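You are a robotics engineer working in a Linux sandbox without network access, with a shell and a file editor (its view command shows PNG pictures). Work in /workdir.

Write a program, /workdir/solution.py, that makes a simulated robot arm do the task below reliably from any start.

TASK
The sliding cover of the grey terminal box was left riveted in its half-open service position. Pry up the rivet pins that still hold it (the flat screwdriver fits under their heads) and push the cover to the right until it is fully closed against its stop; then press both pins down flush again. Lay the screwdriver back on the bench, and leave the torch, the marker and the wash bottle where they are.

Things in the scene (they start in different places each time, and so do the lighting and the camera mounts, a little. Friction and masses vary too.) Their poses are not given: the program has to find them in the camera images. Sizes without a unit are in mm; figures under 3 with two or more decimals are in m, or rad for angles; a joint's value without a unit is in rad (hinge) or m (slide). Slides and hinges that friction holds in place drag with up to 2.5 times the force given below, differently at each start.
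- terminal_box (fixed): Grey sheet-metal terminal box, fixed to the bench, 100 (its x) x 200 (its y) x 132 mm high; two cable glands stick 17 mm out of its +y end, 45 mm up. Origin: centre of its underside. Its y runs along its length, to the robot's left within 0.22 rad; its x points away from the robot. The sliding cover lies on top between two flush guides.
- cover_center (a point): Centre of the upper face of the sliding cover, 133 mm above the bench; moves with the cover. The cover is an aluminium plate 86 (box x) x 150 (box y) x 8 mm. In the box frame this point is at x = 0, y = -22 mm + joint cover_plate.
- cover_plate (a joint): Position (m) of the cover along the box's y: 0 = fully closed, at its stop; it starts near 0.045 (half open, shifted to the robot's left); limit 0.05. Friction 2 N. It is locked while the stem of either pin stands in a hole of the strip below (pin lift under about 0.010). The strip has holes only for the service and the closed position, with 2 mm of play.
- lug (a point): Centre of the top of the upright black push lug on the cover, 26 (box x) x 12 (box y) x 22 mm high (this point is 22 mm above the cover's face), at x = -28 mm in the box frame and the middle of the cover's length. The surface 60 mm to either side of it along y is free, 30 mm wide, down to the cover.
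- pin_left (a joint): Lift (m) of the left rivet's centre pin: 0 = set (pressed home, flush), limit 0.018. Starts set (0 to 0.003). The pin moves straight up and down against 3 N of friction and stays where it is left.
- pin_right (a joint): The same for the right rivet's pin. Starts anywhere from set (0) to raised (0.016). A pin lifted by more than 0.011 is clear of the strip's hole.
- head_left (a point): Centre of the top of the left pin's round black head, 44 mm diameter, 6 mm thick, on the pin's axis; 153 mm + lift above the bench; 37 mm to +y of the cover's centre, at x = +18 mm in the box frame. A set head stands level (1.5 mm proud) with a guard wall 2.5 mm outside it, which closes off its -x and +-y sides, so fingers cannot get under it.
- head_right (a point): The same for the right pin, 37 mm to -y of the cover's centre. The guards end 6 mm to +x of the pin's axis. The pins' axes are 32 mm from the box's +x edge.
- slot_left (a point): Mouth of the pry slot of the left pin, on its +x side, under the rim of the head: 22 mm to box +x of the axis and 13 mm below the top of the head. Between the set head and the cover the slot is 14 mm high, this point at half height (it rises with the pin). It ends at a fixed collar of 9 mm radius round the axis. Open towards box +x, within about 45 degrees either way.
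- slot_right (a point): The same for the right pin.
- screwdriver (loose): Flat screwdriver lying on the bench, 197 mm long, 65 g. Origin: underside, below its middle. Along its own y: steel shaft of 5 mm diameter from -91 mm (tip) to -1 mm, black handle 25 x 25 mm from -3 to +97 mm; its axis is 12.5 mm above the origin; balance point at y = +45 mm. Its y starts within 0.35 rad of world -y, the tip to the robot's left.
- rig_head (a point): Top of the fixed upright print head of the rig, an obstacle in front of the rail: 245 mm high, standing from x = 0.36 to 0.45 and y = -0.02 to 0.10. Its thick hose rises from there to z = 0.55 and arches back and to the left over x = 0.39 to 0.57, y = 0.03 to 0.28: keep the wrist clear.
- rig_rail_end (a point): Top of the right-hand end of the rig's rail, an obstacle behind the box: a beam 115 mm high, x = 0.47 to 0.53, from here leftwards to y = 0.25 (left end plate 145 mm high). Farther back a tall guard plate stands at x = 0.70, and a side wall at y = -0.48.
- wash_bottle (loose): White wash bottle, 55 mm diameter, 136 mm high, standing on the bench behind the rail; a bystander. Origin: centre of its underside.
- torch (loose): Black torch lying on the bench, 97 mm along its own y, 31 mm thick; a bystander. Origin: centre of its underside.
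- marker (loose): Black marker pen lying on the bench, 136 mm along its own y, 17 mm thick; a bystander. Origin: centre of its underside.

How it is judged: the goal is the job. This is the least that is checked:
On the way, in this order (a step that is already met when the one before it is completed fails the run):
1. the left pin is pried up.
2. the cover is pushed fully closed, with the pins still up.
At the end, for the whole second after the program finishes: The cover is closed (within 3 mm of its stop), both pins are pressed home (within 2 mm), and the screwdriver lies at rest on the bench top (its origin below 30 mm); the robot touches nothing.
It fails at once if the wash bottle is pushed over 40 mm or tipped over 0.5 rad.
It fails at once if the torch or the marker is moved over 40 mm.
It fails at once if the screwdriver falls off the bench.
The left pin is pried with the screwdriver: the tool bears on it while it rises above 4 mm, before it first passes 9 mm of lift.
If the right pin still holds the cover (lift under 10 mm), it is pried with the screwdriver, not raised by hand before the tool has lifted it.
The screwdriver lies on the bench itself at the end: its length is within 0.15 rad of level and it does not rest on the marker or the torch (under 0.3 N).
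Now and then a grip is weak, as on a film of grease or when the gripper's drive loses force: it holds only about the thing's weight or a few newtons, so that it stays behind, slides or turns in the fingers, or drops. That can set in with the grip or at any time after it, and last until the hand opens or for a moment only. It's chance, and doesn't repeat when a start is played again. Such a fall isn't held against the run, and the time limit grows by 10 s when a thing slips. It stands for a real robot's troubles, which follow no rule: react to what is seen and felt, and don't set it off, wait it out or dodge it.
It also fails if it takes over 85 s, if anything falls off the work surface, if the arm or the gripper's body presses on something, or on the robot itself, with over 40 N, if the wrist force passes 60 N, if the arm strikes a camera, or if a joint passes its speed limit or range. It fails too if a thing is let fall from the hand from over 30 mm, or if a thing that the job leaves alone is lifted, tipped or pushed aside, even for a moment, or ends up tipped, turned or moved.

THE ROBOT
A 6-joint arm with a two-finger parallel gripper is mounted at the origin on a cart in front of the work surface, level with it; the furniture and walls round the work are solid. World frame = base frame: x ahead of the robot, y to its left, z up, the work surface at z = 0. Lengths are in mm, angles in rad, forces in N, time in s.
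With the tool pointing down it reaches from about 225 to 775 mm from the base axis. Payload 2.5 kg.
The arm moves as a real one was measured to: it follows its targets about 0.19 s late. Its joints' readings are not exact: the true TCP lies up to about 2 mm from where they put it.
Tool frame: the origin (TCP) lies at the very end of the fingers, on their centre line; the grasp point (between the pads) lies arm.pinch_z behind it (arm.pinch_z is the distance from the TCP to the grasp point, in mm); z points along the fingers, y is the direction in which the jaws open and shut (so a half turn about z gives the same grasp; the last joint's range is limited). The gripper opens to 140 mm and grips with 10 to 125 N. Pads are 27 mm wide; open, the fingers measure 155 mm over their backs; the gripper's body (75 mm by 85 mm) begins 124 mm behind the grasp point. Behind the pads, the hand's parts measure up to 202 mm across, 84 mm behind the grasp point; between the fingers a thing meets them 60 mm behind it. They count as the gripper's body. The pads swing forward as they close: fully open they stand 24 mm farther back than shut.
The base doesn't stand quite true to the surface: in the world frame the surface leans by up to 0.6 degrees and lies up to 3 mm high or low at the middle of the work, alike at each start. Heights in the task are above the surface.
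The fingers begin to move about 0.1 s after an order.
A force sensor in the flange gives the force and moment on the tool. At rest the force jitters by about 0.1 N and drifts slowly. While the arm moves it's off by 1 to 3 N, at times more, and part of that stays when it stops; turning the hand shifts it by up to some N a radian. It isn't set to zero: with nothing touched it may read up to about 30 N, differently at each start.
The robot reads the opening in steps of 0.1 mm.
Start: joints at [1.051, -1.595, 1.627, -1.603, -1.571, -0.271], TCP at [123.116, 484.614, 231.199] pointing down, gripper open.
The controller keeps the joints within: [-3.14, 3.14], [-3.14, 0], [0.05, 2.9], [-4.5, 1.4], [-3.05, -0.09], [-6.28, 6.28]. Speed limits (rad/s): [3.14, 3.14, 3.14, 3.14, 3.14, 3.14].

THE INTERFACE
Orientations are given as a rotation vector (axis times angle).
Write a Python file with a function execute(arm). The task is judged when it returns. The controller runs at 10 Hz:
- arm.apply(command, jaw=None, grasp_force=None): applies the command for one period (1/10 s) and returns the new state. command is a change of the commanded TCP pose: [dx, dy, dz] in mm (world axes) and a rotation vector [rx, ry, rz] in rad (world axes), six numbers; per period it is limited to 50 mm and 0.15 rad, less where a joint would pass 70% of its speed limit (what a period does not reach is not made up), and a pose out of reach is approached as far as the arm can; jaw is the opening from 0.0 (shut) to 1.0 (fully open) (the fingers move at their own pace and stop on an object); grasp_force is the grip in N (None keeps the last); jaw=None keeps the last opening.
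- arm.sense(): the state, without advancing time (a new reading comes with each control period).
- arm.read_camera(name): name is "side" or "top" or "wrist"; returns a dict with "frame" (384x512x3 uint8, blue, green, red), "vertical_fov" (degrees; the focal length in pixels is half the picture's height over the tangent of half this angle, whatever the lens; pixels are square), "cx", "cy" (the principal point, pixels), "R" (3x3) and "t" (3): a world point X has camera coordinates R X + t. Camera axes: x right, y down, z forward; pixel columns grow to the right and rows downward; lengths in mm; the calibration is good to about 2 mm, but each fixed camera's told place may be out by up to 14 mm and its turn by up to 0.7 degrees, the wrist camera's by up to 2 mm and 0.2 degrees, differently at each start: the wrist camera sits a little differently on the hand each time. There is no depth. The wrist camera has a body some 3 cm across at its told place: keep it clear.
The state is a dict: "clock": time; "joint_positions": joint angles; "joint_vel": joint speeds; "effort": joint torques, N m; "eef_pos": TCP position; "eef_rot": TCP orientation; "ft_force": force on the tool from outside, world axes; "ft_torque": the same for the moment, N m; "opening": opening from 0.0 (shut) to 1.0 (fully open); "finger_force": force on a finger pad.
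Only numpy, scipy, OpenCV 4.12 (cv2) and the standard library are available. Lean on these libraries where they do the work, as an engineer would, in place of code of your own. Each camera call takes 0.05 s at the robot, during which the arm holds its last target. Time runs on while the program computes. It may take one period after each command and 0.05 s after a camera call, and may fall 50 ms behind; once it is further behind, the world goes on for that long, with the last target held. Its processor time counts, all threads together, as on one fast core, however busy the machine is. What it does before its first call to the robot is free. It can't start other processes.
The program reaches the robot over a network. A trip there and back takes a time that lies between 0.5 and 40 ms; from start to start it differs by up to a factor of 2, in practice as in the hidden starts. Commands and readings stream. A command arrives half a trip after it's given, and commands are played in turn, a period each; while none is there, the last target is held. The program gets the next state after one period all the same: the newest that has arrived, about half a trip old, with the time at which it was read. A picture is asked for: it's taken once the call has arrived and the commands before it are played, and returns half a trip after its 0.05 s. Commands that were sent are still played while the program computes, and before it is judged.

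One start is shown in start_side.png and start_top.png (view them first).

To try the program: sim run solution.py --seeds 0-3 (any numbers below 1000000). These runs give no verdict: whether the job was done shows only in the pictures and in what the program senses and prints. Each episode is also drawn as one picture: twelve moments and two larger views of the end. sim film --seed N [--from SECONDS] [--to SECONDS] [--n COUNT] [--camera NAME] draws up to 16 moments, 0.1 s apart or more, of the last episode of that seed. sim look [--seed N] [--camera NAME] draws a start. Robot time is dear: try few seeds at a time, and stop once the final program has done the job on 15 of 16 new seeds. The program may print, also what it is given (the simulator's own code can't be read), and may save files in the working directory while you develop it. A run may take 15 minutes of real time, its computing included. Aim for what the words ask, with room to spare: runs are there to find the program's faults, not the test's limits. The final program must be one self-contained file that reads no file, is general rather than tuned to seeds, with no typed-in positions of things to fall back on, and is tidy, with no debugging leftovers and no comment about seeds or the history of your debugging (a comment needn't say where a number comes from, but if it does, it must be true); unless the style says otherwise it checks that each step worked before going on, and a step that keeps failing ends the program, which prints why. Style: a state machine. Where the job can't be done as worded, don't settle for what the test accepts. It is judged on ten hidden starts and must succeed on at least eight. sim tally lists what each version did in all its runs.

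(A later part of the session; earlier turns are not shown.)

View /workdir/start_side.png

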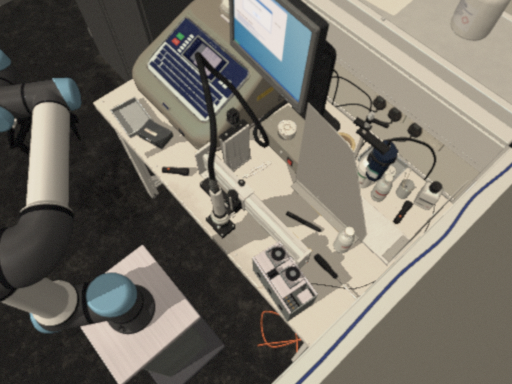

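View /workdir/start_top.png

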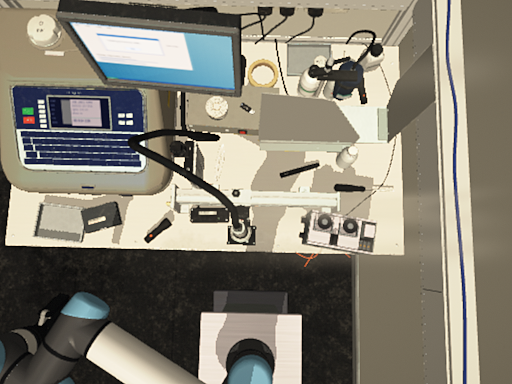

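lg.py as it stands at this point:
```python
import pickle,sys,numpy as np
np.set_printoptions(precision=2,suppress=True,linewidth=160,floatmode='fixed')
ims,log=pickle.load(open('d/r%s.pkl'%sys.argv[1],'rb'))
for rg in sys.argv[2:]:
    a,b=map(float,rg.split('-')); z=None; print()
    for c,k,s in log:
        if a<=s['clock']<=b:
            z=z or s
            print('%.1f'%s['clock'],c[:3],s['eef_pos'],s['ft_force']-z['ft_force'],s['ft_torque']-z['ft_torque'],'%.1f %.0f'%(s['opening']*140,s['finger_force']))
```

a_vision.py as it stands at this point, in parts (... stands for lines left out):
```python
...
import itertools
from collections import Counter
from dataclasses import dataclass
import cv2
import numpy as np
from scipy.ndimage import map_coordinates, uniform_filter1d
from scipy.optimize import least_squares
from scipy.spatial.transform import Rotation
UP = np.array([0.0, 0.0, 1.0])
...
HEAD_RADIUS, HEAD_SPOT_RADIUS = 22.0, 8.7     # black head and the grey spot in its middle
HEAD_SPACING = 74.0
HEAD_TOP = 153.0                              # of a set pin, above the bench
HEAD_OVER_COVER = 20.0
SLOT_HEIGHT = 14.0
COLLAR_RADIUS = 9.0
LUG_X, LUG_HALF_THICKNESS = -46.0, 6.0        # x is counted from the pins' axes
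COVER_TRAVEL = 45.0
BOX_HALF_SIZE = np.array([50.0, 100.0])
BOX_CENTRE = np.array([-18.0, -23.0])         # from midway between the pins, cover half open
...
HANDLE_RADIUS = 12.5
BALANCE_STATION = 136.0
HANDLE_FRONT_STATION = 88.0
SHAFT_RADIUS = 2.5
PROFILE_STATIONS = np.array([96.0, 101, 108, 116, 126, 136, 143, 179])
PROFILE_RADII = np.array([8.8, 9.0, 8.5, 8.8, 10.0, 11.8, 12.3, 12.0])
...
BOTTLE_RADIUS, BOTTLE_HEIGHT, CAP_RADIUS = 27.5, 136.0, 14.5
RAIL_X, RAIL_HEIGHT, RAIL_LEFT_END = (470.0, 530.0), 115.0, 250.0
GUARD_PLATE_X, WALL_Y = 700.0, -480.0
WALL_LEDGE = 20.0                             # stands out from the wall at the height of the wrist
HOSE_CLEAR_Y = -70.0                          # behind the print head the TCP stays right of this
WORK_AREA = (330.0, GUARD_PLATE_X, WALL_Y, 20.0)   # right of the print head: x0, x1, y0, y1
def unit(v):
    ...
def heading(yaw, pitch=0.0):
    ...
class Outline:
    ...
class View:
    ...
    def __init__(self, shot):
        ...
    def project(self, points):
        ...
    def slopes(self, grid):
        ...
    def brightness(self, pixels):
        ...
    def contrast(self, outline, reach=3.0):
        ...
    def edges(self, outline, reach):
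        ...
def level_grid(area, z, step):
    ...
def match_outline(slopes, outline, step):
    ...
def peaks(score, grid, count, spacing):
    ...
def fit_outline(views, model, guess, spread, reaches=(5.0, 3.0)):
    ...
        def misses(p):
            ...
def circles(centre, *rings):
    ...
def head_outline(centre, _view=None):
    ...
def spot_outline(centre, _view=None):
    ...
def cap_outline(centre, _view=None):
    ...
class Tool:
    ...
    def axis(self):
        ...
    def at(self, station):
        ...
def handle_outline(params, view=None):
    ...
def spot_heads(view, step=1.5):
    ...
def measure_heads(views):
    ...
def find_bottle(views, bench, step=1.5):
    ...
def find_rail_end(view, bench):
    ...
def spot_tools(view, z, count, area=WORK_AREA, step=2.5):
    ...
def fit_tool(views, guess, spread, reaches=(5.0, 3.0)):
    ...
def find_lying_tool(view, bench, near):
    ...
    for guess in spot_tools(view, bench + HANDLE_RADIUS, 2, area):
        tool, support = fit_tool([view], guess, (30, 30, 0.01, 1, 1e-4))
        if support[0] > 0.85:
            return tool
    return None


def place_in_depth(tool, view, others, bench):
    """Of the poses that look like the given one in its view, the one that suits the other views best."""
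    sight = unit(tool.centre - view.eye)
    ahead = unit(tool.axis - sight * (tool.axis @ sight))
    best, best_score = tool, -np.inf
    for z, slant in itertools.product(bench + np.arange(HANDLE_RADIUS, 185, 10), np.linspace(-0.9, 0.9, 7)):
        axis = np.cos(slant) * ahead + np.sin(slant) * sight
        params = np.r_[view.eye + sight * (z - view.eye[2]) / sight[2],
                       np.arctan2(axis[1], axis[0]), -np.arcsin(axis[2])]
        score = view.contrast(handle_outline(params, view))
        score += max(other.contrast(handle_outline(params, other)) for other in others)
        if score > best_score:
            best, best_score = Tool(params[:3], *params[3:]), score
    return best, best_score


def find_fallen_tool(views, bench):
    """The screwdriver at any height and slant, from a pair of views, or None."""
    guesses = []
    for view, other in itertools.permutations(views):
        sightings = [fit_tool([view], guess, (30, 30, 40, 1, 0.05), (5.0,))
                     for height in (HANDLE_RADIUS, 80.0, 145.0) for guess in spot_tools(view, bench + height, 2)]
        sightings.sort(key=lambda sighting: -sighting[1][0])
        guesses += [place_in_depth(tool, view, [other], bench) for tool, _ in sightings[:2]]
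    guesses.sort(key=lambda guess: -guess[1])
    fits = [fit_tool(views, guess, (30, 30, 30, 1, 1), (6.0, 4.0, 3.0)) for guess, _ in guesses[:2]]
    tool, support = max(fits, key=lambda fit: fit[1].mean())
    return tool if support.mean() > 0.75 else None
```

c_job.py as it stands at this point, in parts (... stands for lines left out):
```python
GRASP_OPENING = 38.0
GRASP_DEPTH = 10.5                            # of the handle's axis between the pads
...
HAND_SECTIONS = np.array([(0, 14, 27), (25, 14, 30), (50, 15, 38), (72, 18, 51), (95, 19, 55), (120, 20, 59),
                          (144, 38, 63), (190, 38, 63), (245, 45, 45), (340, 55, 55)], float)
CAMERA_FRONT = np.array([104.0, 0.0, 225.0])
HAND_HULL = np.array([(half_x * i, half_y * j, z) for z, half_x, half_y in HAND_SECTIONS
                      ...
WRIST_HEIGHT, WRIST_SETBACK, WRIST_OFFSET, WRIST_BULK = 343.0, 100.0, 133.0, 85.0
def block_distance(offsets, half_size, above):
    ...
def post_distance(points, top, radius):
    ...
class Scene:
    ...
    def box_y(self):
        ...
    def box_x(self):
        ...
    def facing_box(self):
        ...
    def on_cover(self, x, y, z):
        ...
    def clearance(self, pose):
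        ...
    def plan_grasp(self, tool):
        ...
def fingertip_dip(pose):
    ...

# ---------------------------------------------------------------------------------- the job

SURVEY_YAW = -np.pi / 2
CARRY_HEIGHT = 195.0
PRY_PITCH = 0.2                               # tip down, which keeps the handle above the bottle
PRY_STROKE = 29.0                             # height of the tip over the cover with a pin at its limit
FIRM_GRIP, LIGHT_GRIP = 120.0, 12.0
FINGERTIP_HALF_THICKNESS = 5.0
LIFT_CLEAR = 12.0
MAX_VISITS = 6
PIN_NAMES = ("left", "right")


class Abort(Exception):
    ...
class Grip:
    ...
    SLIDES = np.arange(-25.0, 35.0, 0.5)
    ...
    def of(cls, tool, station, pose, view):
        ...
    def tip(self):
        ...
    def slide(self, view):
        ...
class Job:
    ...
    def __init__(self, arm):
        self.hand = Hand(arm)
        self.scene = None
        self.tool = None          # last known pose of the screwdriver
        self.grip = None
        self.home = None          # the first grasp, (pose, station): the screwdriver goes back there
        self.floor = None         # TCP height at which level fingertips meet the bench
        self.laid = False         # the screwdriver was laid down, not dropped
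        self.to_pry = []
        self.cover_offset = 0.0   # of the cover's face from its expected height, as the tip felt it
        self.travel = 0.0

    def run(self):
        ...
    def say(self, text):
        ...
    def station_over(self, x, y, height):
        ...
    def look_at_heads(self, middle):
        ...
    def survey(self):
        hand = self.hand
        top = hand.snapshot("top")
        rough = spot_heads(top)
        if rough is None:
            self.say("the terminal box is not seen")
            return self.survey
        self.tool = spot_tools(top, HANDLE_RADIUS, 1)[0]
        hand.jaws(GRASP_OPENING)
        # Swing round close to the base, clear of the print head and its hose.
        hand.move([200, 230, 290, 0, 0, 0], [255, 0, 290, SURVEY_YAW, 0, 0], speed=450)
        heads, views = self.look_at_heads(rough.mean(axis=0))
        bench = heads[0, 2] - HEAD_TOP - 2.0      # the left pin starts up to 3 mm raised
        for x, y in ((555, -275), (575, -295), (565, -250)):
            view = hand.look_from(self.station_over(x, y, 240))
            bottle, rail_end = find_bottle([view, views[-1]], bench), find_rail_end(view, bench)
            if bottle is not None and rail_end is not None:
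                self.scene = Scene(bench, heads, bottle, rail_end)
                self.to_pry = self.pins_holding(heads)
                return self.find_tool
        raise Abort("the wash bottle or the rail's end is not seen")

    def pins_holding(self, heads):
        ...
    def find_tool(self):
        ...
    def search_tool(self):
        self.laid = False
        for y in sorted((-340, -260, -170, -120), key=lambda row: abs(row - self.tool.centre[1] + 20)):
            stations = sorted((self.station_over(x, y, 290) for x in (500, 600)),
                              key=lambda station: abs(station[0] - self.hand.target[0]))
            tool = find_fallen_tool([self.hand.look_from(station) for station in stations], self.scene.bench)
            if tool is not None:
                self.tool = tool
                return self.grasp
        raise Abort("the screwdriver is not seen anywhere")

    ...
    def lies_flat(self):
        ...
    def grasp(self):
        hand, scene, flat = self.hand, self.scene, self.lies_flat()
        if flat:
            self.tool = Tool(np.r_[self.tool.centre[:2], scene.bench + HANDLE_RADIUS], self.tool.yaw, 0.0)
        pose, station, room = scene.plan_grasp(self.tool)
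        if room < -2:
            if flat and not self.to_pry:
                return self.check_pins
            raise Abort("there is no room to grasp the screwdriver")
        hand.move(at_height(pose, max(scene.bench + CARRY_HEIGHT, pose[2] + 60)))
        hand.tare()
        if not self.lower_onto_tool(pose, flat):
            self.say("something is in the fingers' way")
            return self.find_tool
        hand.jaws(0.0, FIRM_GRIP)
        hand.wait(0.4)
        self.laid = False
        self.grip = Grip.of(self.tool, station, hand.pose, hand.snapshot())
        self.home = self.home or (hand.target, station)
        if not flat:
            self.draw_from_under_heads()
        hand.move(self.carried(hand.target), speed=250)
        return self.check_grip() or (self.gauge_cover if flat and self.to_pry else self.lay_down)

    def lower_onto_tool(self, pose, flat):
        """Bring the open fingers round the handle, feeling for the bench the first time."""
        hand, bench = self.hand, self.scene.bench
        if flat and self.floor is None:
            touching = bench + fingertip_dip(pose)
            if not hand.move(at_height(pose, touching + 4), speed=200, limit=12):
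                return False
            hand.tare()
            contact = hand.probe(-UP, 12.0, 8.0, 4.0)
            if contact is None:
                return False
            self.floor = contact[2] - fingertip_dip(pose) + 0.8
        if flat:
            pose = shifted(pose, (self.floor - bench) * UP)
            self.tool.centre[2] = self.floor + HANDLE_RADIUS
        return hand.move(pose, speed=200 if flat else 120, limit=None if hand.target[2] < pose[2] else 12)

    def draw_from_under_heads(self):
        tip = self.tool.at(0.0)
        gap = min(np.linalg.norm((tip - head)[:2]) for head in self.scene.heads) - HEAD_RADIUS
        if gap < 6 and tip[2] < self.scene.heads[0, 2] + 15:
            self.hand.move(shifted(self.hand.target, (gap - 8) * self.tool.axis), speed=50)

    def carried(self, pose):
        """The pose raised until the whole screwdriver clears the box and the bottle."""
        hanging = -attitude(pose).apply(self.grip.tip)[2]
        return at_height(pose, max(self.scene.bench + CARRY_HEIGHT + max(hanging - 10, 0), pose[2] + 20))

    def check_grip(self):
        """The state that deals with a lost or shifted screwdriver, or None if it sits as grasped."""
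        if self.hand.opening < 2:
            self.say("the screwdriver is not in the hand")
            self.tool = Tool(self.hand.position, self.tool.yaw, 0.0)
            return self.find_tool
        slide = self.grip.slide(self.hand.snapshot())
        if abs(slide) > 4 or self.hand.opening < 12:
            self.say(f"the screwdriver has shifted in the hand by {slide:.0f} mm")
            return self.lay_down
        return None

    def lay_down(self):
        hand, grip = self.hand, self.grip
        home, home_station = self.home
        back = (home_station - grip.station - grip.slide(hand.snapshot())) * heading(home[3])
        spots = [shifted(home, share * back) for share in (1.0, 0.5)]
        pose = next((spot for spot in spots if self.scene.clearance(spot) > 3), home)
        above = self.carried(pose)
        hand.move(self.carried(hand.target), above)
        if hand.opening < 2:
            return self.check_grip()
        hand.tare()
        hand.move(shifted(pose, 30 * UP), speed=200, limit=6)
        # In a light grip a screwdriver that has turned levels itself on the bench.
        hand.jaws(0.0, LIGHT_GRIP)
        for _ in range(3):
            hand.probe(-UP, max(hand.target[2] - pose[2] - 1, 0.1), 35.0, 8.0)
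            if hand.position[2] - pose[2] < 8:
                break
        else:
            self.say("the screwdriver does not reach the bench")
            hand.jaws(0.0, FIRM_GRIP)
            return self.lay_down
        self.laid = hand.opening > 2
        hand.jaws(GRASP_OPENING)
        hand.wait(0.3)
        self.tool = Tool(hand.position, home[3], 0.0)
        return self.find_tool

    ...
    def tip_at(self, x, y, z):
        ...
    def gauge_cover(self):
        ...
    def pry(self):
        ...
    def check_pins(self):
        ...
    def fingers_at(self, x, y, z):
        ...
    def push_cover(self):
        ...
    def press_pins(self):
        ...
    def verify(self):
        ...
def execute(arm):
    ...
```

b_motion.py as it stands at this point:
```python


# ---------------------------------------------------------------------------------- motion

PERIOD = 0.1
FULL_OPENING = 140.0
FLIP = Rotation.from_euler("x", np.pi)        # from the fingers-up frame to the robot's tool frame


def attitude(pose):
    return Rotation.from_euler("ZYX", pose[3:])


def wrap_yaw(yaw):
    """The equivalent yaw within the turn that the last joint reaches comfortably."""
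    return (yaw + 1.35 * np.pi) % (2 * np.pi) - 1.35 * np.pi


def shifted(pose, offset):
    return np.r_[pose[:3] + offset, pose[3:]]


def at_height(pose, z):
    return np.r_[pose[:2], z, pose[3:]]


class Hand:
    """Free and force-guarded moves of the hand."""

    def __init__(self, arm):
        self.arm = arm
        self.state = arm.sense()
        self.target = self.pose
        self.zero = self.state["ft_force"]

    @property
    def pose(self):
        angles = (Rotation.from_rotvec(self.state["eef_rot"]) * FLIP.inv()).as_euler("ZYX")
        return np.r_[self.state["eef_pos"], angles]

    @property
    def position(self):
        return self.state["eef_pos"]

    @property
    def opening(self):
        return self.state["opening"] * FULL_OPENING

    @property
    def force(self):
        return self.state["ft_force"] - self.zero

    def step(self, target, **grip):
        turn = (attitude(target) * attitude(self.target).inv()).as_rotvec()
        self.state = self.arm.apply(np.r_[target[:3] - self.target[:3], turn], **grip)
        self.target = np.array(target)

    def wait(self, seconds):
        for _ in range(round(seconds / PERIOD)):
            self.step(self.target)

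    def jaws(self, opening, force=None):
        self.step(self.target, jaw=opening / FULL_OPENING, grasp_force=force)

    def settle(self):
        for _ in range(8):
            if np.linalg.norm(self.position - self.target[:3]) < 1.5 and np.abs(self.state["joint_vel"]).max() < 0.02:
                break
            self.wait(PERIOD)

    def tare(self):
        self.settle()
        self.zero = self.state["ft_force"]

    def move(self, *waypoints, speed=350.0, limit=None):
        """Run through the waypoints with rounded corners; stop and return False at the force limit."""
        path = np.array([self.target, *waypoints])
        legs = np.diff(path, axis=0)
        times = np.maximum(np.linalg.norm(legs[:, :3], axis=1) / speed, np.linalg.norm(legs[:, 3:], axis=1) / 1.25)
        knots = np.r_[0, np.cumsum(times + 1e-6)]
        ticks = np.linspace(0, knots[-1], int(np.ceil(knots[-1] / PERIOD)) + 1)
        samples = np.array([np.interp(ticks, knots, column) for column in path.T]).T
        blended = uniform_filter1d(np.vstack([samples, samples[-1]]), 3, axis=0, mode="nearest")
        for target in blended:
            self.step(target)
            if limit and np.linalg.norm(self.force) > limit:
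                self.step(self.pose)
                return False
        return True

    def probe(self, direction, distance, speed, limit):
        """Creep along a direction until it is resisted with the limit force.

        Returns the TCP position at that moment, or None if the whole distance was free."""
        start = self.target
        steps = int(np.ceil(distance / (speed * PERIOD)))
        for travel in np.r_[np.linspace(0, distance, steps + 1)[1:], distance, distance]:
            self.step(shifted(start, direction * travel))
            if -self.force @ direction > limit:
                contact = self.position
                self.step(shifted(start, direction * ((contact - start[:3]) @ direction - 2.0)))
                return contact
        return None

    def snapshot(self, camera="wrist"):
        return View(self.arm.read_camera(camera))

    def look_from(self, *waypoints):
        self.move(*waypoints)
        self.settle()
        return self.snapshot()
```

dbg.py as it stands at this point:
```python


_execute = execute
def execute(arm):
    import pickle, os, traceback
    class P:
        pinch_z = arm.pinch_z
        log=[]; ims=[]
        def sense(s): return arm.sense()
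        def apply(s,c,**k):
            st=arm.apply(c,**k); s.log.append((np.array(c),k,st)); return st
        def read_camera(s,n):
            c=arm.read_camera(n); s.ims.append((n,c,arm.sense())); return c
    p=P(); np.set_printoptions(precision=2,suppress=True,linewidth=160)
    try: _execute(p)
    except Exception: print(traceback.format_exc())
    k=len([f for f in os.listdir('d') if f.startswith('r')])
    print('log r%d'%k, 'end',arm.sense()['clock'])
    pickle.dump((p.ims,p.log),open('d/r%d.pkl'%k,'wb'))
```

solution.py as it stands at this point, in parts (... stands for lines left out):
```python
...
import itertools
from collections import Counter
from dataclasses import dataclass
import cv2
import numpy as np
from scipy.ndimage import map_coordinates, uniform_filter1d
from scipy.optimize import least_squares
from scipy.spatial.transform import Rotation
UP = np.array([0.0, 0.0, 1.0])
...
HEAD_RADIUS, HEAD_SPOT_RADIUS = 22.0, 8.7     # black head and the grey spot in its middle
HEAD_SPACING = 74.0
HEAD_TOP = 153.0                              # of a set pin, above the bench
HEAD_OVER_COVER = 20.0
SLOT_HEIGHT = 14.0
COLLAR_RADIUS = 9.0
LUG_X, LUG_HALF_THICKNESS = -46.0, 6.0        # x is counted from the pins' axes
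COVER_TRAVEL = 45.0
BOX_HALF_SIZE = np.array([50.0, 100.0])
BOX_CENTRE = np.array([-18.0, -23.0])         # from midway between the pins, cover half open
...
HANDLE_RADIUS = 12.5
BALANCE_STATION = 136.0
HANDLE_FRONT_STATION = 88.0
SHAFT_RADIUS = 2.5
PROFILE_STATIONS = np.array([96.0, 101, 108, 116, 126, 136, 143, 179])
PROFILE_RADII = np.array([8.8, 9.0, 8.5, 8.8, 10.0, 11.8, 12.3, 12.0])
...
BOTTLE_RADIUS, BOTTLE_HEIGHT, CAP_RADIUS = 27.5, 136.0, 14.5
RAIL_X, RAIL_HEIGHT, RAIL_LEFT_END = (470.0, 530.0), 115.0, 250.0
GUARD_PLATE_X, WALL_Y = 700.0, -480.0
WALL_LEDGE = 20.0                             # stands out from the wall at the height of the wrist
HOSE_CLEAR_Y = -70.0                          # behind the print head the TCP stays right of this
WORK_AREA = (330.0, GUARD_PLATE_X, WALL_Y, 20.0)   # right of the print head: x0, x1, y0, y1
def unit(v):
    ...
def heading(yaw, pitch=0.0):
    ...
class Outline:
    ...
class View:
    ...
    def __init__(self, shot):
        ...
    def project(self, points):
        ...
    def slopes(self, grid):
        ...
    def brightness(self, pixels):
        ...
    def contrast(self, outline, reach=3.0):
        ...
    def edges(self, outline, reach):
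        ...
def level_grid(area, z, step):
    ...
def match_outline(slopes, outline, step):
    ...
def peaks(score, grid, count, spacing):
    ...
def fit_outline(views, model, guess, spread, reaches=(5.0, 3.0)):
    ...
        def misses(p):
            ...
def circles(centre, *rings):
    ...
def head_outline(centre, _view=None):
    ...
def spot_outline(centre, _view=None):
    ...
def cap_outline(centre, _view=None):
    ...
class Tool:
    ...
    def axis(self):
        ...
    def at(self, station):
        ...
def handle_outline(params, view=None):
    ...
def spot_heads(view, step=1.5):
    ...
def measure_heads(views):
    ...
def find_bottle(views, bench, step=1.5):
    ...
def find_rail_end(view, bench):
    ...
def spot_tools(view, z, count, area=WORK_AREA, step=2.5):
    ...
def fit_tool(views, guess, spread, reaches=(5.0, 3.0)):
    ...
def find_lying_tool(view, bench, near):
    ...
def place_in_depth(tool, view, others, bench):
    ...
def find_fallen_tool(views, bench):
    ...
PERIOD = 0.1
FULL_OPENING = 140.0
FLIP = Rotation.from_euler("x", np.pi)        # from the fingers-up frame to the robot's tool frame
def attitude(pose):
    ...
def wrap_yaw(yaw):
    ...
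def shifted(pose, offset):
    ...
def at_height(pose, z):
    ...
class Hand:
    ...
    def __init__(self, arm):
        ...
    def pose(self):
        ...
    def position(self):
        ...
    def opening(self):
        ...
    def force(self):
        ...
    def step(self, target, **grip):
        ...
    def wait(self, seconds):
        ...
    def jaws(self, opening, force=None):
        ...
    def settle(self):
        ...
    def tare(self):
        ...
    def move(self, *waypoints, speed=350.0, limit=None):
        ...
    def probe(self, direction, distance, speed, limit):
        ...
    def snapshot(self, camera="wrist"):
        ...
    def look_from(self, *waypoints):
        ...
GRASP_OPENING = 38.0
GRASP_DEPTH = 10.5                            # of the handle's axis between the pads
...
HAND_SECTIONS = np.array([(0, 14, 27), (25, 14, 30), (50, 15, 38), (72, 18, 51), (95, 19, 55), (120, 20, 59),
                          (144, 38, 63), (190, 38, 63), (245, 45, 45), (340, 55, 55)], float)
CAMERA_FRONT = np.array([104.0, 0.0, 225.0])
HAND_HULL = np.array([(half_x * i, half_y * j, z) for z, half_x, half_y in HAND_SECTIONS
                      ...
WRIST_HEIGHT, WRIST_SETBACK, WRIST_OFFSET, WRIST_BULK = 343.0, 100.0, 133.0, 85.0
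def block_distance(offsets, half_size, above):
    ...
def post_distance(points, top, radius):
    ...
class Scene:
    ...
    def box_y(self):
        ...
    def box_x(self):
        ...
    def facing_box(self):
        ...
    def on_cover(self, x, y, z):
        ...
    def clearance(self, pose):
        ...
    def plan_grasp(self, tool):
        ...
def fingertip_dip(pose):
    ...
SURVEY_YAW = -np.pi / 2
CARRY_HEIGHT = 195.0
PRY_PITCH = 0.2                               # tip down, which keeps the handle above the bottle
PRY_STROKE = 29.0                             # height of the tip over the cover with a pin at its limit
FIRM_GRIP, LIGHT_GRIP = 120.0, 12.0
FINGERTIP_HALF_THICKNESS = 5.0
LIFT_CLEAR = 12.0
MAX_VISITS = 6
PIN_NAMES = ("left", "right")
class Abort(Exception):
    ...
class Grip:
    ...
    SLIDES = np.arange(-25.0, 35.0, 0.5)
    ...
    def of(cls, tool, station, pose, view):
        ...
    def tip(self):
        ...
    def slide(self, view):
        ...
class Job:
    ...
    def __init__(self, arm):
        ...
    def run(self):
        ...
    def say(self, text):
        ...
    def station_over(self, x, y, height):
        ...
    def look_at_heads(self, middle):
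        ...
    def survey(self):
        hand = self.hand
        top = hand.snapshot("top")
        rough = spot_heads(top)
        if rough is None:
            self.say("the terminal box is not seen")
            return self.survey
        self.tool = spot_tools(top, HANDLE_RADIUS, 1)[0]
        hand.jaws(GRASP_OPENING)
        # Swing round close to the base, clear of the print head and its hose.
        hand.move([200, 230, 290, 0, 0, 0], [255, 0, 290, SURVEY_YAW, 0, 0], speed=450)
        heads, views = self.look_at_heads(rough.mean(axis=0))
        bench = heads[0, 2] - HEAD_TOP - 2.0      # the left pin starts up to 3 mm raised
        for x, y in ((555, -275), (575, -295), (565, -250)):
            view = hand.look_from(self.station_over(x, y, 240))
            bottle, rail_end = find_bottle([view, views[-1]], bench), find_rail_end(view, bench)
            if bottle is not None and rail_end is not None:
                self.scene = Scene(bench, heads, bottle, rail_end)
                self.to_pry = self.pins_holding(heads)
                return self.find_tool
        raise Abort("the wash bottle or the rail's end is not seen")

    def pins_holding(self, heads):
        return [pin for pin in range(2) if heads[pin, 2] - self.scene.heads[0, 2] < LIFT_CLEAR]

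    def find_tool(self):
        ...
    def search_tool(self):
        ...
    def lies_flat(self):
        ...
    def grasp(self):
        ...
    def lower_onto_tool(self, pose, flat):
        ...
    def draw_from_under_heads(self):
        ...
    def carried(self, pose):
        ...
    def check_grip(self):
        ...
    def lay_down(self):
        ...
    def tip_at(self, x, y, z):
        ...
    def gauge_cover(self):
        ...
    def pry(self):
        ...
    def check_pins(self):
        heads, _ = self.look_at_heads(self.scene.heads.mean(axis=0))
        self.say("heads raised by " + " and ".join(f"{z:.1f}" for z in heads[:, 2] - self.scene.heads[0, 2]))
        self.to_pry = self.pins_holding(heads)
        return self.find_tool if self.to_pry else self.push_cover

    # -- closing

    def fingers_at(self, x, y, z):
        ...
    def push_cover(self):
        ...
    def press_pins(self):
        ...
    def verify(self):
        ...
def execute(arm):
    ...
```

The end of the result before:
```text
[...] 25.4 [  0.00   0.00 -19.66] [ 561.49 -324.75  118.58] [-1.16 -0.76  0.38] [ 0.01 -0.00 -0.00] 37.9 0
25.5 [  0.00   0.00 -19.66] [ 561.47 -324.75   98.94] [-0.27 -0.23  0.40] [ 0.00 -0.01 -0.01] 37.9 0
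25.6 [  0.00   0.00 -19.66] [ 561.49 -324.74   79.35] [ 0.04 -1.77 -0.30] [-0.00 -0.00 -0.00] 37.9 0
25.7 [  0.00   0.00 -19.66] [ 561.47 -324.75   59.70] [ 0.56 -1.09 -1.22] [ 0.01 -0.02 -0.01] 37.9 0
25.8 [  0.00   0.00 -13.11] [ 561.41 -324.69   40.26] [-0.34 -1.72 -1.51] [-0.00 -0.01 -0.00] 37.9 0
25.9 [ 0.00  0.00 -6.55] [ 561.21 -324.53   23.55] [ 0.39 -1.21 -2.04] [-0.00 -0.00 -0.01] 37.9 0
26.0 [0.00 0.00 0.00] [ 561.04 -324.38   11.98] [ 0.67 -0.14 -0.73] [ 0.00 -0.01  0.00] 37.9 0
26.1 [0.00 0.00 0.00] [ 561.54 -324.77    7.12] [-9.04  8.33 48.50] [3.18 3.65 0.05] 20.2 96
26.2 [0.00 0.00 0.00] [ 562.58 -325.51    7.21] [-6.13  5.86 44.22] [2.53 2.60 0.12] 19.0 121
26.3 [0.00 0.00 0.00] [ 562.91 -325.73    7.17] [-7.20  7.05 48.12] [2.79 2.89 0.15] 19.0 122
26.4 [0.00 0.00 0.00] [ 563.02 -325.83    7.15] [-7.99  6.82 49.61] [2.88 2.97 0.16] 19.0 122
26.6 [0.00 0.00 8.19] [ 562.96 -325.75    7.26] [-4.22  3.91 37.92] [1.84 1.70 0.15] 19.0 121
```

```bash
cd /workdir; python3 - <<'E'
s=open('a_vision.py').read()
i=s.index("def find_fallen_tool")
s=s[:i]+'''def find_fallen_tool(views, bench, y):
    """The screwdriver at any height and slant near the given y, from a pair of views, or None."""
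    area = (*WORK_AREA[:2], y - 140, y + 140)
    for height, (view, other) in itertools.product((HANDLE_RADIUS, 80.0, 145.0), itertools.permutations(views)):
        sightings = [fit_tool([view], guess, (30, 30, 40, 1, 0.05), (5.0,))
                     for guess in spot_tools(view, bench + height, 3, area)]
        sighting, support = max(sightings, key=lambda fit: fit[1][0])
        if support[0] > 0.55:
            guess = place_in_depth(sighting, view, other, bench)
            tool, support = fit_tool(views, guess, (30, 30, 30, 1, 1), (6.0, 4.0, 3.0))
            if support.mean() > 0.75:
                return tool
    return None
'''
s=s.replace("def place_in_depth(tool, view, others, bench):","def place_in_depth(tool, view, other, bench):").replace("suits the other views best","suits the other view best")
s=s.replace('''        score = view.contrast(handle_outline(params, view))
        score += max(other.contrast(handle_outline(params, other)) for other in others)
''','''        score = sum(each.contrast(handle_outline(params, each)) for each in (view, other))
''').replace("return best, best_score","return best")
open('a_vision.py','w').write(s)

s=open('c_job.py').read()
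s=s.replace("for station in stations], self.scene.bench)","for station in stations], self.scene.bench, y)")
s=s.replace("HEAD_TOP - 2.0 ","HEAD_TOP - 2.5 ")
a=s.index("        hand.move(at_height(pose, max(scene.bench + CARRY_HEIGHT, pose[2] + 60)))"); b=s.index("    def draw_from_under_heads")
s=s[:a]+'''        hand.tare()
        if not self.lower_onto_tool(pose, flat):
            self.say("something is in the fingers' way")
            return self.find_tool
        self.grip = Grip.of(self.tool, station, hand.pose, hand.snapshot())
        self.home = self.home or (hand.target, self.grip)
        self.laid = False
        return self.close_fingers

    def lower_onto_tool(self, pose, flat):
        """Bring the open fingers round the handle, feeling for the bench the first time."""
        hand, bench = self.hand, self.scene.bench
        above = at_height(pose, max(bench + CARRY_HEIGHT - 10, pose[2] + 60))
        if not hand.move(above, shifted(pose, 10 * UP if flat else 25 * UP), speed=220, limit=12):
            return False
        if flat and self.floor is None:
            hand.move(at_height(pose, bench + fingertip_dip(pose) + 4))
            hand.tare()
            contact = hand.probe(-UP, 12.0, 8.0, 4.0)
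            if contact is None:
                return False
            self.floor = contact[2] - fingertip_dip(pose) + 0.8
        if flat:
            pose = shifted(pose, (self.floor - bench) * UP)
            self.tool.centre[2] = self.floor + HANDLE_RADIUS
        arrived = hand.move(pose, speed=40, limit=10 if hand.target[2] - pose[2] > 4 else None)
        hand.settle()
        return arrived

    def close_fingers(self):
        hand, flat = self.hand, self.lies_flat()
        hand.jaws(0.0, FIRM_GRIP)
        hand.wait(0.4)
        if hand.opening < 2:
            return self.check_grip()
        if flat and hand.pad_force < WEAK_GRIP:
            self.say(f"the grip is weak ({hand.pad_force:.0f} N)")
            hand.jaws(GRASP_OPENING)
            hand.wait(0.3)
            return self.close_fingers
        if not flat:
            self.draw_from_under_heads()
        hand.move(self.carried(hand.target), speed=250)
        return self.check_grip() or (self.gauge_cover if flat and self.to_pry else self.lay_down)

'''+s[b:]
s=s.replace("FIRM_GRIP, LIGHT_GRIP = 120.0, 12.0","FIRM_GRIP, WEAK_GRIP, LIGHT_GRIP = 120.0, 70.0, 12.0")
s=s.replace('''            return self.lay_down
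        return None
''','''            return self.lay_down
        if self.hand.pad_force < WEAK_GRIP:
            self.say(f"the grip has gone weak ({self.hand.pad_force:.0f} N)")
            return self.lay_down
        return None
''')
s=s.replace('''        home, home_station = self.home
        back = (home_station - grip.station''','''        home, first_grip = self.home
        home = shifted(home, max(first_grip.depth - grip.depth, 0) * UP)
        back = (first_grip.station - grip.station''')
s=s.replace("(pose, station): the screw","(pose, grip): the screw")
s=s.replace('''        for _ in range(3):
            hand.probe(-UP, max(hand.target[2] - pose[2] - 1, 0.1), 35.0, 8.0)
''','''        hand.move(shifted(pose, 10 * UP), speed=50, limit=6)
        for _ in range(3):
            hand.probe(-UP, max(hand.target[2] - pose[2] - 1, 0.1), 18.0, 8.0)
''')
open('c_job.py','w').write(s)
s=open('b_motion.py').read()
s=s.replace('''    @property
    def force(self):''','''    @property
    def pad_force(self):
        return self.state["finger_force"]

    @property
    def force(self):''')
open('b_motion.py','w').write(s)
s=open('dbg.py').read()
s=s.replace("    k=len(","""    J=getattr(Job,'last',None)
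    if J and J.scene: print(J.scene,J.home and (J.home[0],J.home[1].station,round(J.home[1].depth,1)),'floor',J.floor,'cov',J.cover_offset)
    k=len(""").replace("    p=P();","""    _i=Job.__init__
    def init(s,a): _i(s,a); Job.last=s
    Job.__init__=init
    _say=Job.say; Job.say=lambda s,t: print('%.1f %s'%(s.hand.state['clock'],t),end=' | ')
    p=P();""").replace("print(J.scene,","print('\\n',J.scene.bench.round(1),J.scene.heads.ravel(),J.scene.bottle,J.scene.rail_end,")
open('dbg.py','w').write(s)
E
sh mk.sh; sim run dev.py --seeds 2,6,8,11,20,21,24,25 | grep -v drawn
```

```text
seed 2: ran (54.24 s, 0.14 s of it while the program computed)
  peaks (forces smoothed over 0.04 s; joint_speed as a share of its limit): {'wrist_N': 22.88, 'joint_speed': 0.4}
  printed:
    0.0 survey | 6.3 find_tool | 7.2 grasp | 10.9 close_fingers | 12.4 gauge_cover | 16.8 pry | 20.8 pry | 25.3 lay_down | 30.4 find_tool | 32.1 check_pins | 34.1 heads raised by 15.5 and 15.2 | 34.1 push_cover | 41.1 the cover has moved 45.4 mm | 41.1 press_pins | 49.2 verify | 52.9 cover moved 45.1 mm, heads at -2.9 and -3.2 mm from the set left one | 52.9 done | 
     2.8 [ 436.03 -230.71  158.3   421.83 -303.39  167.66] [ 644.7  -293.19  138.8 ] -258.0 (array([ 564.17, -323.96,    2.63,   -1.9 ,    0.  ,    0.  ]), 118.0, np.float64(11.3)) floor 0.6276303391455054 cov 0.18396870841945656
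    log r6 end 52.9333
seed 6: ran (53.75 s, 0.12 s of it while the program computed)
  peaks (forces smoothed over 0.04 s; joint_speed as a share of its limit): {'wrist_N': 19.94, 'joint_speed': 0.4}
  printed:
    0.0 survey | 6.2 find_tool | 7.1 grasp | 10.8 close_fingers | 12.4 gauge_cover | 16.8 pry | 20.9 pry | 25.3 lay_down | 30.5 find_tool | 32.0 check_pins | 34.0 heads raised by 15.7 and 14.9 | 34.0 push_cover | 40.7 the cover has moved 44.6 mm | 40.7 press_pins | 49.1 verify | 52.4 cover moved 45.2 mm, heads at -2.7 and -3.4 mm from the set left one | 52.4 done | 
     4.4 [ 420.13 -223.73  159.94  429.87 -297.07  159.89] [ 642.94 -274.53  140.44] -259.0 (array([ 561.47, -301.84,    3.71,   -1.43,    0.  ,    0.08]), 136.0, np.float64(9.5)) floor 0.5569466570012573 cov 0.9871619088164323
    log r7 end 52.45
seed 8: ran (62.03 s, 1.57 s of it while the program computed)
  peaks (forces smoothed over 0.04 s; joint_speed as a share of its limit): {'wrist_N': 22.41, 'joint_speed': 0.42}
  printed:
    0.0 survey | 6.2 find_tool | 7.3 search_tool | 14.9 grasp | 18.8 close_fingers | 20.4 gauge_cover | 25.1 pry | 29.2 pry | 33.6 lay_down | 39.1 find_tool | 40.8 check_pins | 42.9 heads raised by 17.4 and 16.1 | 42.9 push_cover | 49.5 the cover has moved 44.7 mm | 49.5 press_pins | 57.3 verify | 60.6 cover moved 45.1 mm, heads at -1.1 and -1.5 mm from the set left one | 60.6 done | 
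     1.9 [ 419.28 -204.64  157.36  425.98 -278.39  157.47] [ 646.87 -282.12  137.86] -259.0 (array([ 548.47, -315.96,    2.6 ,   -1.26,    0.  ,    0.  ]), 136.0, np.float64(11.3)) floor 0.6039965509833461 cov 1.2015940614898
    log r8 end 60.6667
seed 11: ran (51.18 s, 0.16 s of it while the program computed)
  peaks (forces smoothed over 0.04 s; joint_speed as a share of its limit): {'wrist_N': 17.11, 'joint_speed': 0.37}
  printed:
    0.0 survey | 6.2 find_tool | 7.2 grasp | 10.3 close_fingers | 11.9 gauge_cover | 15.7 pry | 19.8 pry | 24.2 lay_down | 29.0 find_tool | 30.6 check_pins | 32.7 heads raised by 18.3 and 17.6 | 32.7 push_cover | 39.3 the cover has moved 45.0 mm | 39.3 press_pins | 46.6 verify | 49.8 cover moved 44.4 mm, heads at -0.5 and -1.0 mm from the set left one | 49.8 done | 
     -0.5 [ 420.14 -253.42  155.05  430.47 -326.75  158.94] [ 647.44 -298.9   135.55] -258.0 (array([ 562.35, -330.52,    2.58,   -1.87,    0.  ,    0.  ]), 124.0, np.float64(11.2)) floor 0.5772609154988271 cov 3.136003836480427
    log r5 end 49.8833
seed 20: ran (48.98 s, 0.12 s of it while the program computed)
  peaks (forces smoothed over 0.04 s; joint_speed as a share of its limit): {'wrist_N': 22.67, 'joint_speed': 0.39}
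  printed:
    0.0 survey | 6.3 find_tool | 7.2 grasp | 10.7 close_fingers | 12.2 gauge_cover | 16.5 pry | 20.6 lay_down | 25.7 find_tool | 27.3 check_pins | 29.4 heads raised by 17.0 and 14.3 | 29.4 push_cover | 36.1 the cover has moved 44.3 mm | 36.1 press_pins | 44.1 verify | 47.6 cover moved 45.0 mm, heads at -1.6 and -2.1 mm from the set left one | 47.6 done | 
     2.1 [ 431.48 -259.54  157.58  424.99 -333.4   171.7 ] [ 644.9  -286.82  138.08] -259.0 (array([ 568.33, -329.87,    2.59,   -1.8 ,    0.  ,    0.  ]), 118.0, np.float64(11.3)) floor 0.5850160556035309 cov 1.0941528882540297
    log r9 end 47.675
seed 21: ran (54.27 s, 0.08 s of it while the program computed)
  peaks (forces smoothed over 0.04 s; joint_speed as a share of its limit): {'wrist_N': 21.65, 'joint_speed': 0.36}
  printed:
    0.0 survey | 6.3 find_tool | 7.5 grasp | 10.9 close_fingers | 12.5 gauge_cover | 17.0 pry | 21.2 pry | 25.6 lay_down | 30.7 find_tool | 32.3 check_pins | 34.6 heads raised by 16.7 and 16.2 | 34.6 push_cover | 41.3 the cover has moved 43.4 mm | 41.3 press_pins | 49.3 verify | 52.9 cover moved 45.3 mm, heads at -1.7 and -2.0 mm from the set left one | 52.9 done | 
     2.6 [ 441.33 -196.69  158.11  427.1  -269.3   156.3 ] [ 641.97 -282.48  138.61] -260.0 (array([628.8 , -86.7 ,   4.63,  -1.86,   0.  ,   0.08]), 136.0, np.float64(9.6)) floor 1.4744471546560998 cov -0.7015109366014087
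    log r10 end 52.9583
seed 24: ran (53.26 s, 0.21 s of it while the program computed)
  peaks (forces smoothed over 0.04 s; joint_speed as a share of its limit): {'wrist_N': 24.64, 'joint_speed': 0.38}
  printed:
    0.0 survey | 6.2 find_tool | 7.1 grasp | 10.8 close_fingers | 12.3 gauge_cover | 16.7 pry | 20.7 pry | 25.2 lay_down | 30.3 find_tool | 32.0 check_pins | 34.1 heads raised by 13.1 and 13.6 | 34.1 push_cover | 40.5 the cover has moved 41.8 mm | 40.5 press_pins | 48.5 verify | 51.8 cover moved 44.8 mm, heads at -2.4 and -2.9 mm from the set left one | 51.8 done | 
     2.2 [ 428.28 -217.41  157.68  427.64 -291.4   161.01] [ 649.09 -297.41  138.18] -261.0 (array([ 577.16, -324.27,    5.55,   -1.88,    0.  ,    0.16]), 118.0, np.float64(7.5)) floor 0.24744869703155703 cov -0.8075181033767649
    log r11 end 51.9083
seed 25: ran (62.54 s, 1.88 s of it while the program computed)
  peaks (forces smoothed over 0.04 s; joint_speed as a share of its limit): {'wrist_N': 18.3, 'joint_speed': 0.4}
  printed:
    0.0 survey | 6.4 find_tool | 7.5 search_tool | 15.4 grasp | 19.4 close_fingers | 21.0 gauge_cover | 25.5 pry | 29.6 pry | 34.0 lay_down | 39.5 find_tool | 41.1 check_pins | 43.0 heads raised by 16.2 and 15.7 | 43.0 push_cover | 49.7 the cover has moved 43.9 mm | 49.7 press_pins | 57.7 verify | 61.2 cover moved 44.5 mm, heads at -2.2 and -2.5 mm from the set left one | 61.2 done | 
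     2.3 [ 430.3  -263.99  157.79  425.15 -337.87  164.28] [ 649.44 -297.75  138.29] -259.0 (array([ 545.66, -315.17,    2.71,   -1.39,    0.  ,    0.  ]), 136.0, np.float64(11.3)) floor 0.7112556749182417 cov 1.0411074613687106
    log r12 end 61.2333
8 run
```

```bash
cd /workdir; python3 lg.py 11 17.5-20.5 | cut -c1-120; python3 - <<'E'
s=open('c_job.py').read()
s=s.replace("        self.tool = spot_tools(top, HANDLE_RADIUS, 1)[0]\n","")
s=s.replace('''                self.to_pry = self.pins_holding(heads)
                return self.find_tool
''','''                self.to_pry = self.pins_holding(heads)
                self.tool = find_lying_tool(view, bench, (x, y - 20))
                if self.tool:
                    return self.grasp
                self.tool = spot_tools(top, HANDLE_RADIUS, 1)[0]
                return self.find_tool
''')
open('c_job.py','w').write(s)
s=open('dbg.py').read()
s=s.replace("            st=arm.apply(c,**k);","""            if FAULT and P.t0 is not None:
                dt=arm.sense()['clock']-P.t0-FAULT[1]
                if dt>=0 and P.n<FAULT[2]+1:
                    P.n+=1; k=dict(jaw=27/140) if P.n<=FAULT[2] else dict(jaw=0.0)
            st=arm.apply(c,**k);""").replace("        log=[]; ims=[]","        log=[]; ims=[]; t0=None; n=0")
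s=s.replace("Job.say=lambda s,t: print('%.1f %s'%(s.hand.state['clock'],t),end=' | ')","""
    def say(s,t):
        print('%.1f %s'%(s.hand.state['clock'],t),end=' | ')
        if FAULT and t==FAULT[0] and P.t0 is None: P.t0=s.hand.state['clock']
    Job.say=say""").replace("_say=Job.say; ","")
open('dbg.py','w').write(s)
E
cat > mk.sh <<'E'
cat a_vision.py b_motion.py c_job.py > solution.py; (cat solution.py; echo "FAULT=${1:-None}"; cat dbg.py) > dev.py
E
sh mk.sh "('pry',2.4,5)"; sim run dev.py --seeds 1,2,6
```

```text

17.5 [-2.25  0.02  0.00] [ 576.28 -219.06  156.47] [0.00 0.00 0.00] [0.00 0.00 0.00] 19.6 115
17.6 [-2.25  0.02  0.00] [ 575.31 -218.81  156.44] [-0.01 -0.26 -0.22] [-0.01  0.00  0.00] 19.6 115
17.7 [-2.25  0.02  0.00] [ 573.59 -218.68  156.43] [ 0.39 -0.04 -0.06] [-0.02  0.01  0.00] 19.6 115
17.8 [-2.25  0.02  0.00] [ 571.54 -218.64  156.43] [ 0.19 -0.04  0.26] [-0.02  0.01  0.01] 19.6 115
17.9 [-2.25  0.02  0.00] [ 569.36 -218.60  156.43] [ 0.50 -0.47  0.50] [-0.01  0.02 -0.01] 19.6 115
18.0 [-2.25  0.02  0.00] [ 567.15 -218.60  156.46] [0.13 0.15 0.22] [-0.01  0.01  0.02] 19.6 115
18.1 [-2.25  0.02  0.00] [ 564.90 -218.57  156.42] [-0.26  0.70  0.15] [-0.02  0.02  0.00] 19.6 115
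18.2 [-2.25  0.02  0.00] [ 562.66 -218.54  156.44] [ 0.30 -0.30 -0.48] [-0.01  0.02  0.01] 19.6 115
18.3 [0.00 0.00 0.00] [ 560.49 -218.52  156.42] [-0.10  0.16 -0.28] [-0.03  0.05  0.01] 19.6 115
18.4 [0.00 0.00 0.00] [ 559.21 -218.52  156.45] [ 0.27 -0.03  0.01] [-0.02  0.04  0.00] 19.6 115
18.5 [0.00 0.00 1.96] [ 558.66 -218.51  156.51] [0.45 0.28 0.01] [-0.02  0.03  0.00] 19.6 115
18.6 [0.00 0.00 1.96] [ 558.45 -218.48  157.32] [ 0.59  0.11 -0.31] [-0.01  0.03  0.01] 19.6 115
18.7 [0.00 0.00 1.96] [ 558.39 -218.50  158.81] [ 1.00  0.28 -0.12] [-0.02  0.03 -0.00] 19.6 115
18.8 [0.00 0.00 1.96] [ 558.38 -218.51  160.62] [ 0.09  0.15 -0.15] [-0.00  0.03 -0.01] 19.6 115
18.9 [0.00 0.00 1.96] [ 558.36 -218.51  162.51] [ 0.17 -0.18 -0.07] [-0.00  0.03  0.01] 19.6 115
19.0 [0.00 0.00 1.96] [ 558.35 -218.49  164.45] [ 0.11 -0.76 -1.51] [0.00 0.02 0.00] 19.6 115
19.1 [0.00 0.00 1.96] [ 558.23 -218.38  166.13] [-0.34 -0.33 -4.30] [ 0.06 -0.03 -0.01] 19.6 115
19.2 [0.00 0.00 1.96] [ 558.08 -218.24  167.74] [ 0.10 -0.04 -8.14] [ 0.02 -0.11 -0.01] 19.6 115
19.3 [0.00 0.00 1.96] [ 558.06 -218.24  169.59] [-0.59 -0.13 -7.84] [-0.02 -0.17 -0.01] 19.6 115
19.4 [0.00 0.00 1.96] [ 558.07 -218.25  171.55] [-0.13  0.17 -7.83] [-0.04 -0.18  0.01] 19.6 115
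19.5 [0.00 0.00 1.96] [ 558.06 -218.25  173.51] [-0.72  0.65 -7.57] [-0.04 -0.19 -0.00] 19.6 115
19.6 [0.00 0.00 1.96] [ 558.09 -218.26  175.49] [ 0.21 -0.31 -8.07] [-0.06 -0.20  0.01] 19.6 115
19.7 [0.00 0.00 1.96] [ 558.10 -218.25  177.46] [-0.20 -0.79 -7.77] [-0.07 -0.21  0.01] 19.6 115
19.8 [0.00 0.00 0.00] [ 558.10 -218.26  179.33] [-0.95 -0.28 -8.40] [-0.05 -0.19  0.01] 19.6 115
19.9 [0.00 0.00 0.00] [ 558.10 -218.29  180.48] [-0.31 -0.35 -7.48] [-0.06 -0.21  0.01] 19.6 115
20.0 [ 0.00  0.00 -1.33] [ 558.15 -218.30  180.94] [-0.58 -0.55 -7.61] [-0.08 -0.25  0.01] 19.6 115
20.1 [ 0.00  0.00 -1.33] [ 558.19 -218.30  180.59] [ 0.17 -0.15 -6.59] [-0.07 -0.36  0.02] 19.6 115
20.2 [ 0.00  0.00 -1.33] [ 558.28 -218.36  179.82] [ 0.58 -0.59 -3.87] [-0.12 -0.45  0.00] 19.6 115
20.3 [ 2.00 -0.02  0.00] [ 558.48 -218.39  178.90] [ 0.43 -0.97 -1.92] [-0.13 -0.28  0.01] 19.6 115
20.4 [ 4.00 -0.03  0.00] [ 559.31 -218.47  178.25] [-0.90 -0.33 -0.98] [-0.02  0.05  0.00] 19.6 116
seed 1: ran (80.73 s, 1.08 s of it while the program computed)
  peaks (forces smoothed over 0.04 s; joint_speed as a share of its limit): {'wrist_N': 24.56, 'joint_speed': 0.45}
  printed:
    0.0 survey | 6.2 grasp | 9.9 close_fingers | 10.5 the grip is weak (24 N) | 10.9 close_fingers | 12.4 gauge_cover | 16.8 pry | 20.9 the left pin did not rise | 20.9 the screwdriver is not in the hand | 20.9 find_tool | 22.9 search_tool | 27.6 grasp | 31.4 close_fingers | 33.2 the screwdriver has shifted in the hand by 32 mm | 33.2 lay_down | 38.8 find_tool | 40.3 grasp | 42.4 close_fingers | 43.9 gauge_cover | 48.5 pry | 52.6 lay_down | 57.8 find_tool | 59.2 check_pins | 61.5 heads raised by 16.8 and 13.7 | 61.5 push_cover | 68.0 the cover has moved 44.4 mm | 68.0 press_pins | 76.0 verify | 79.3 cover moved 44.7 mm, heads at -1.8 and -2.3 mm from the set left one | 79.3 done | 
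     2.7 [ 417.87 -148.57  158.17  431.6  -221.37  171.73] [ 652.11 -296.66  138.67] -259.0 (array([ 566.91, -317.54,    3.64,   -1.65,    0.  ,    0.08]), 136.0, np.float64(9.5)) floor 0.48215727113883333 cov -0.7580273119386618
    log r14 end 79.3583
seed 2: ran (82.09 s, 2.02 s of it while the program computed)
  peaks (forces smoothed over 0.04 s; joint_speed as a share of its limit): {'wrist_N': 22.15, 'joint_speed': 0.4}
  printed:
    0.0 survey | 6.2 grasp | 9.9 close_fingers | 11.5 gauge_cover | 15.8 pry | 20.0 the left pin did not rise | 20.0 the screwdriver is not in the hand | 20.0 find_tool | 22.3 search_tool | 30.3 grasp | 35.0 close_fingers | 36.6 gauge_cover | 44.2 pry | 48.4 pry | 52.9 lay_down | 58.1 find_tool | 59.8 check_pins | 61.9 heads raised by 12.6 and 14.7 | 61.9 push_cover | 69.0 the cover has moved 45.4 mm | 69.0 press_pins | 77.1 verify | 80.6 cover moved 45.1 mm, heads at -3.0 and -3.2 mm from the set left one | 80.6 done | 
     2.8 [ 436.01 -230.71  158.34  421.8  -303.39  167.54] [ 644.69 -293.19  138.84] -258.0 (array([ 563.6 , -324.29,    2.63,   -1.9 ,    0.  ,    0.  ]), 118.0, np.float64(11.3)) floor 0.6271551021459327 cov -3.820941698592776
    log r13 end 80.7083
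seed 6: stopped at 43.36 s: the arm or the gripper's body pressed on something with over 40 N (gripper body on trunking_right_c0) (43.36 s, 2.26 s of it while the program computed)
  peaks (forces smoothed over 0.04 s; joint_speed as a share of its limit): {'wrist_N': 51.04, 'joint_speed': 0.44}
  printed:
    0.0 survey | 6.2 grasp | 10.1 close_fingers | 11.7 gauge_cover | 16.3 pry | 20.5 the left pin did not rise | 20.5 the screwdriver is not in the hand | 20.5 find_tool | 22.6 search_tool | 24.7 grasp | 27.3 something is in the fingers' way | 27.3 find_tool | 32.4 search_tool | 
seed 1 drawn, picture: /workdir/pics/film_20_1.png
seed 2 drawn, picture: /workdir/pics/film_20_2.png
seed 6 drawn, picture: /workdir/pics/film_20_6.png
3 run
```

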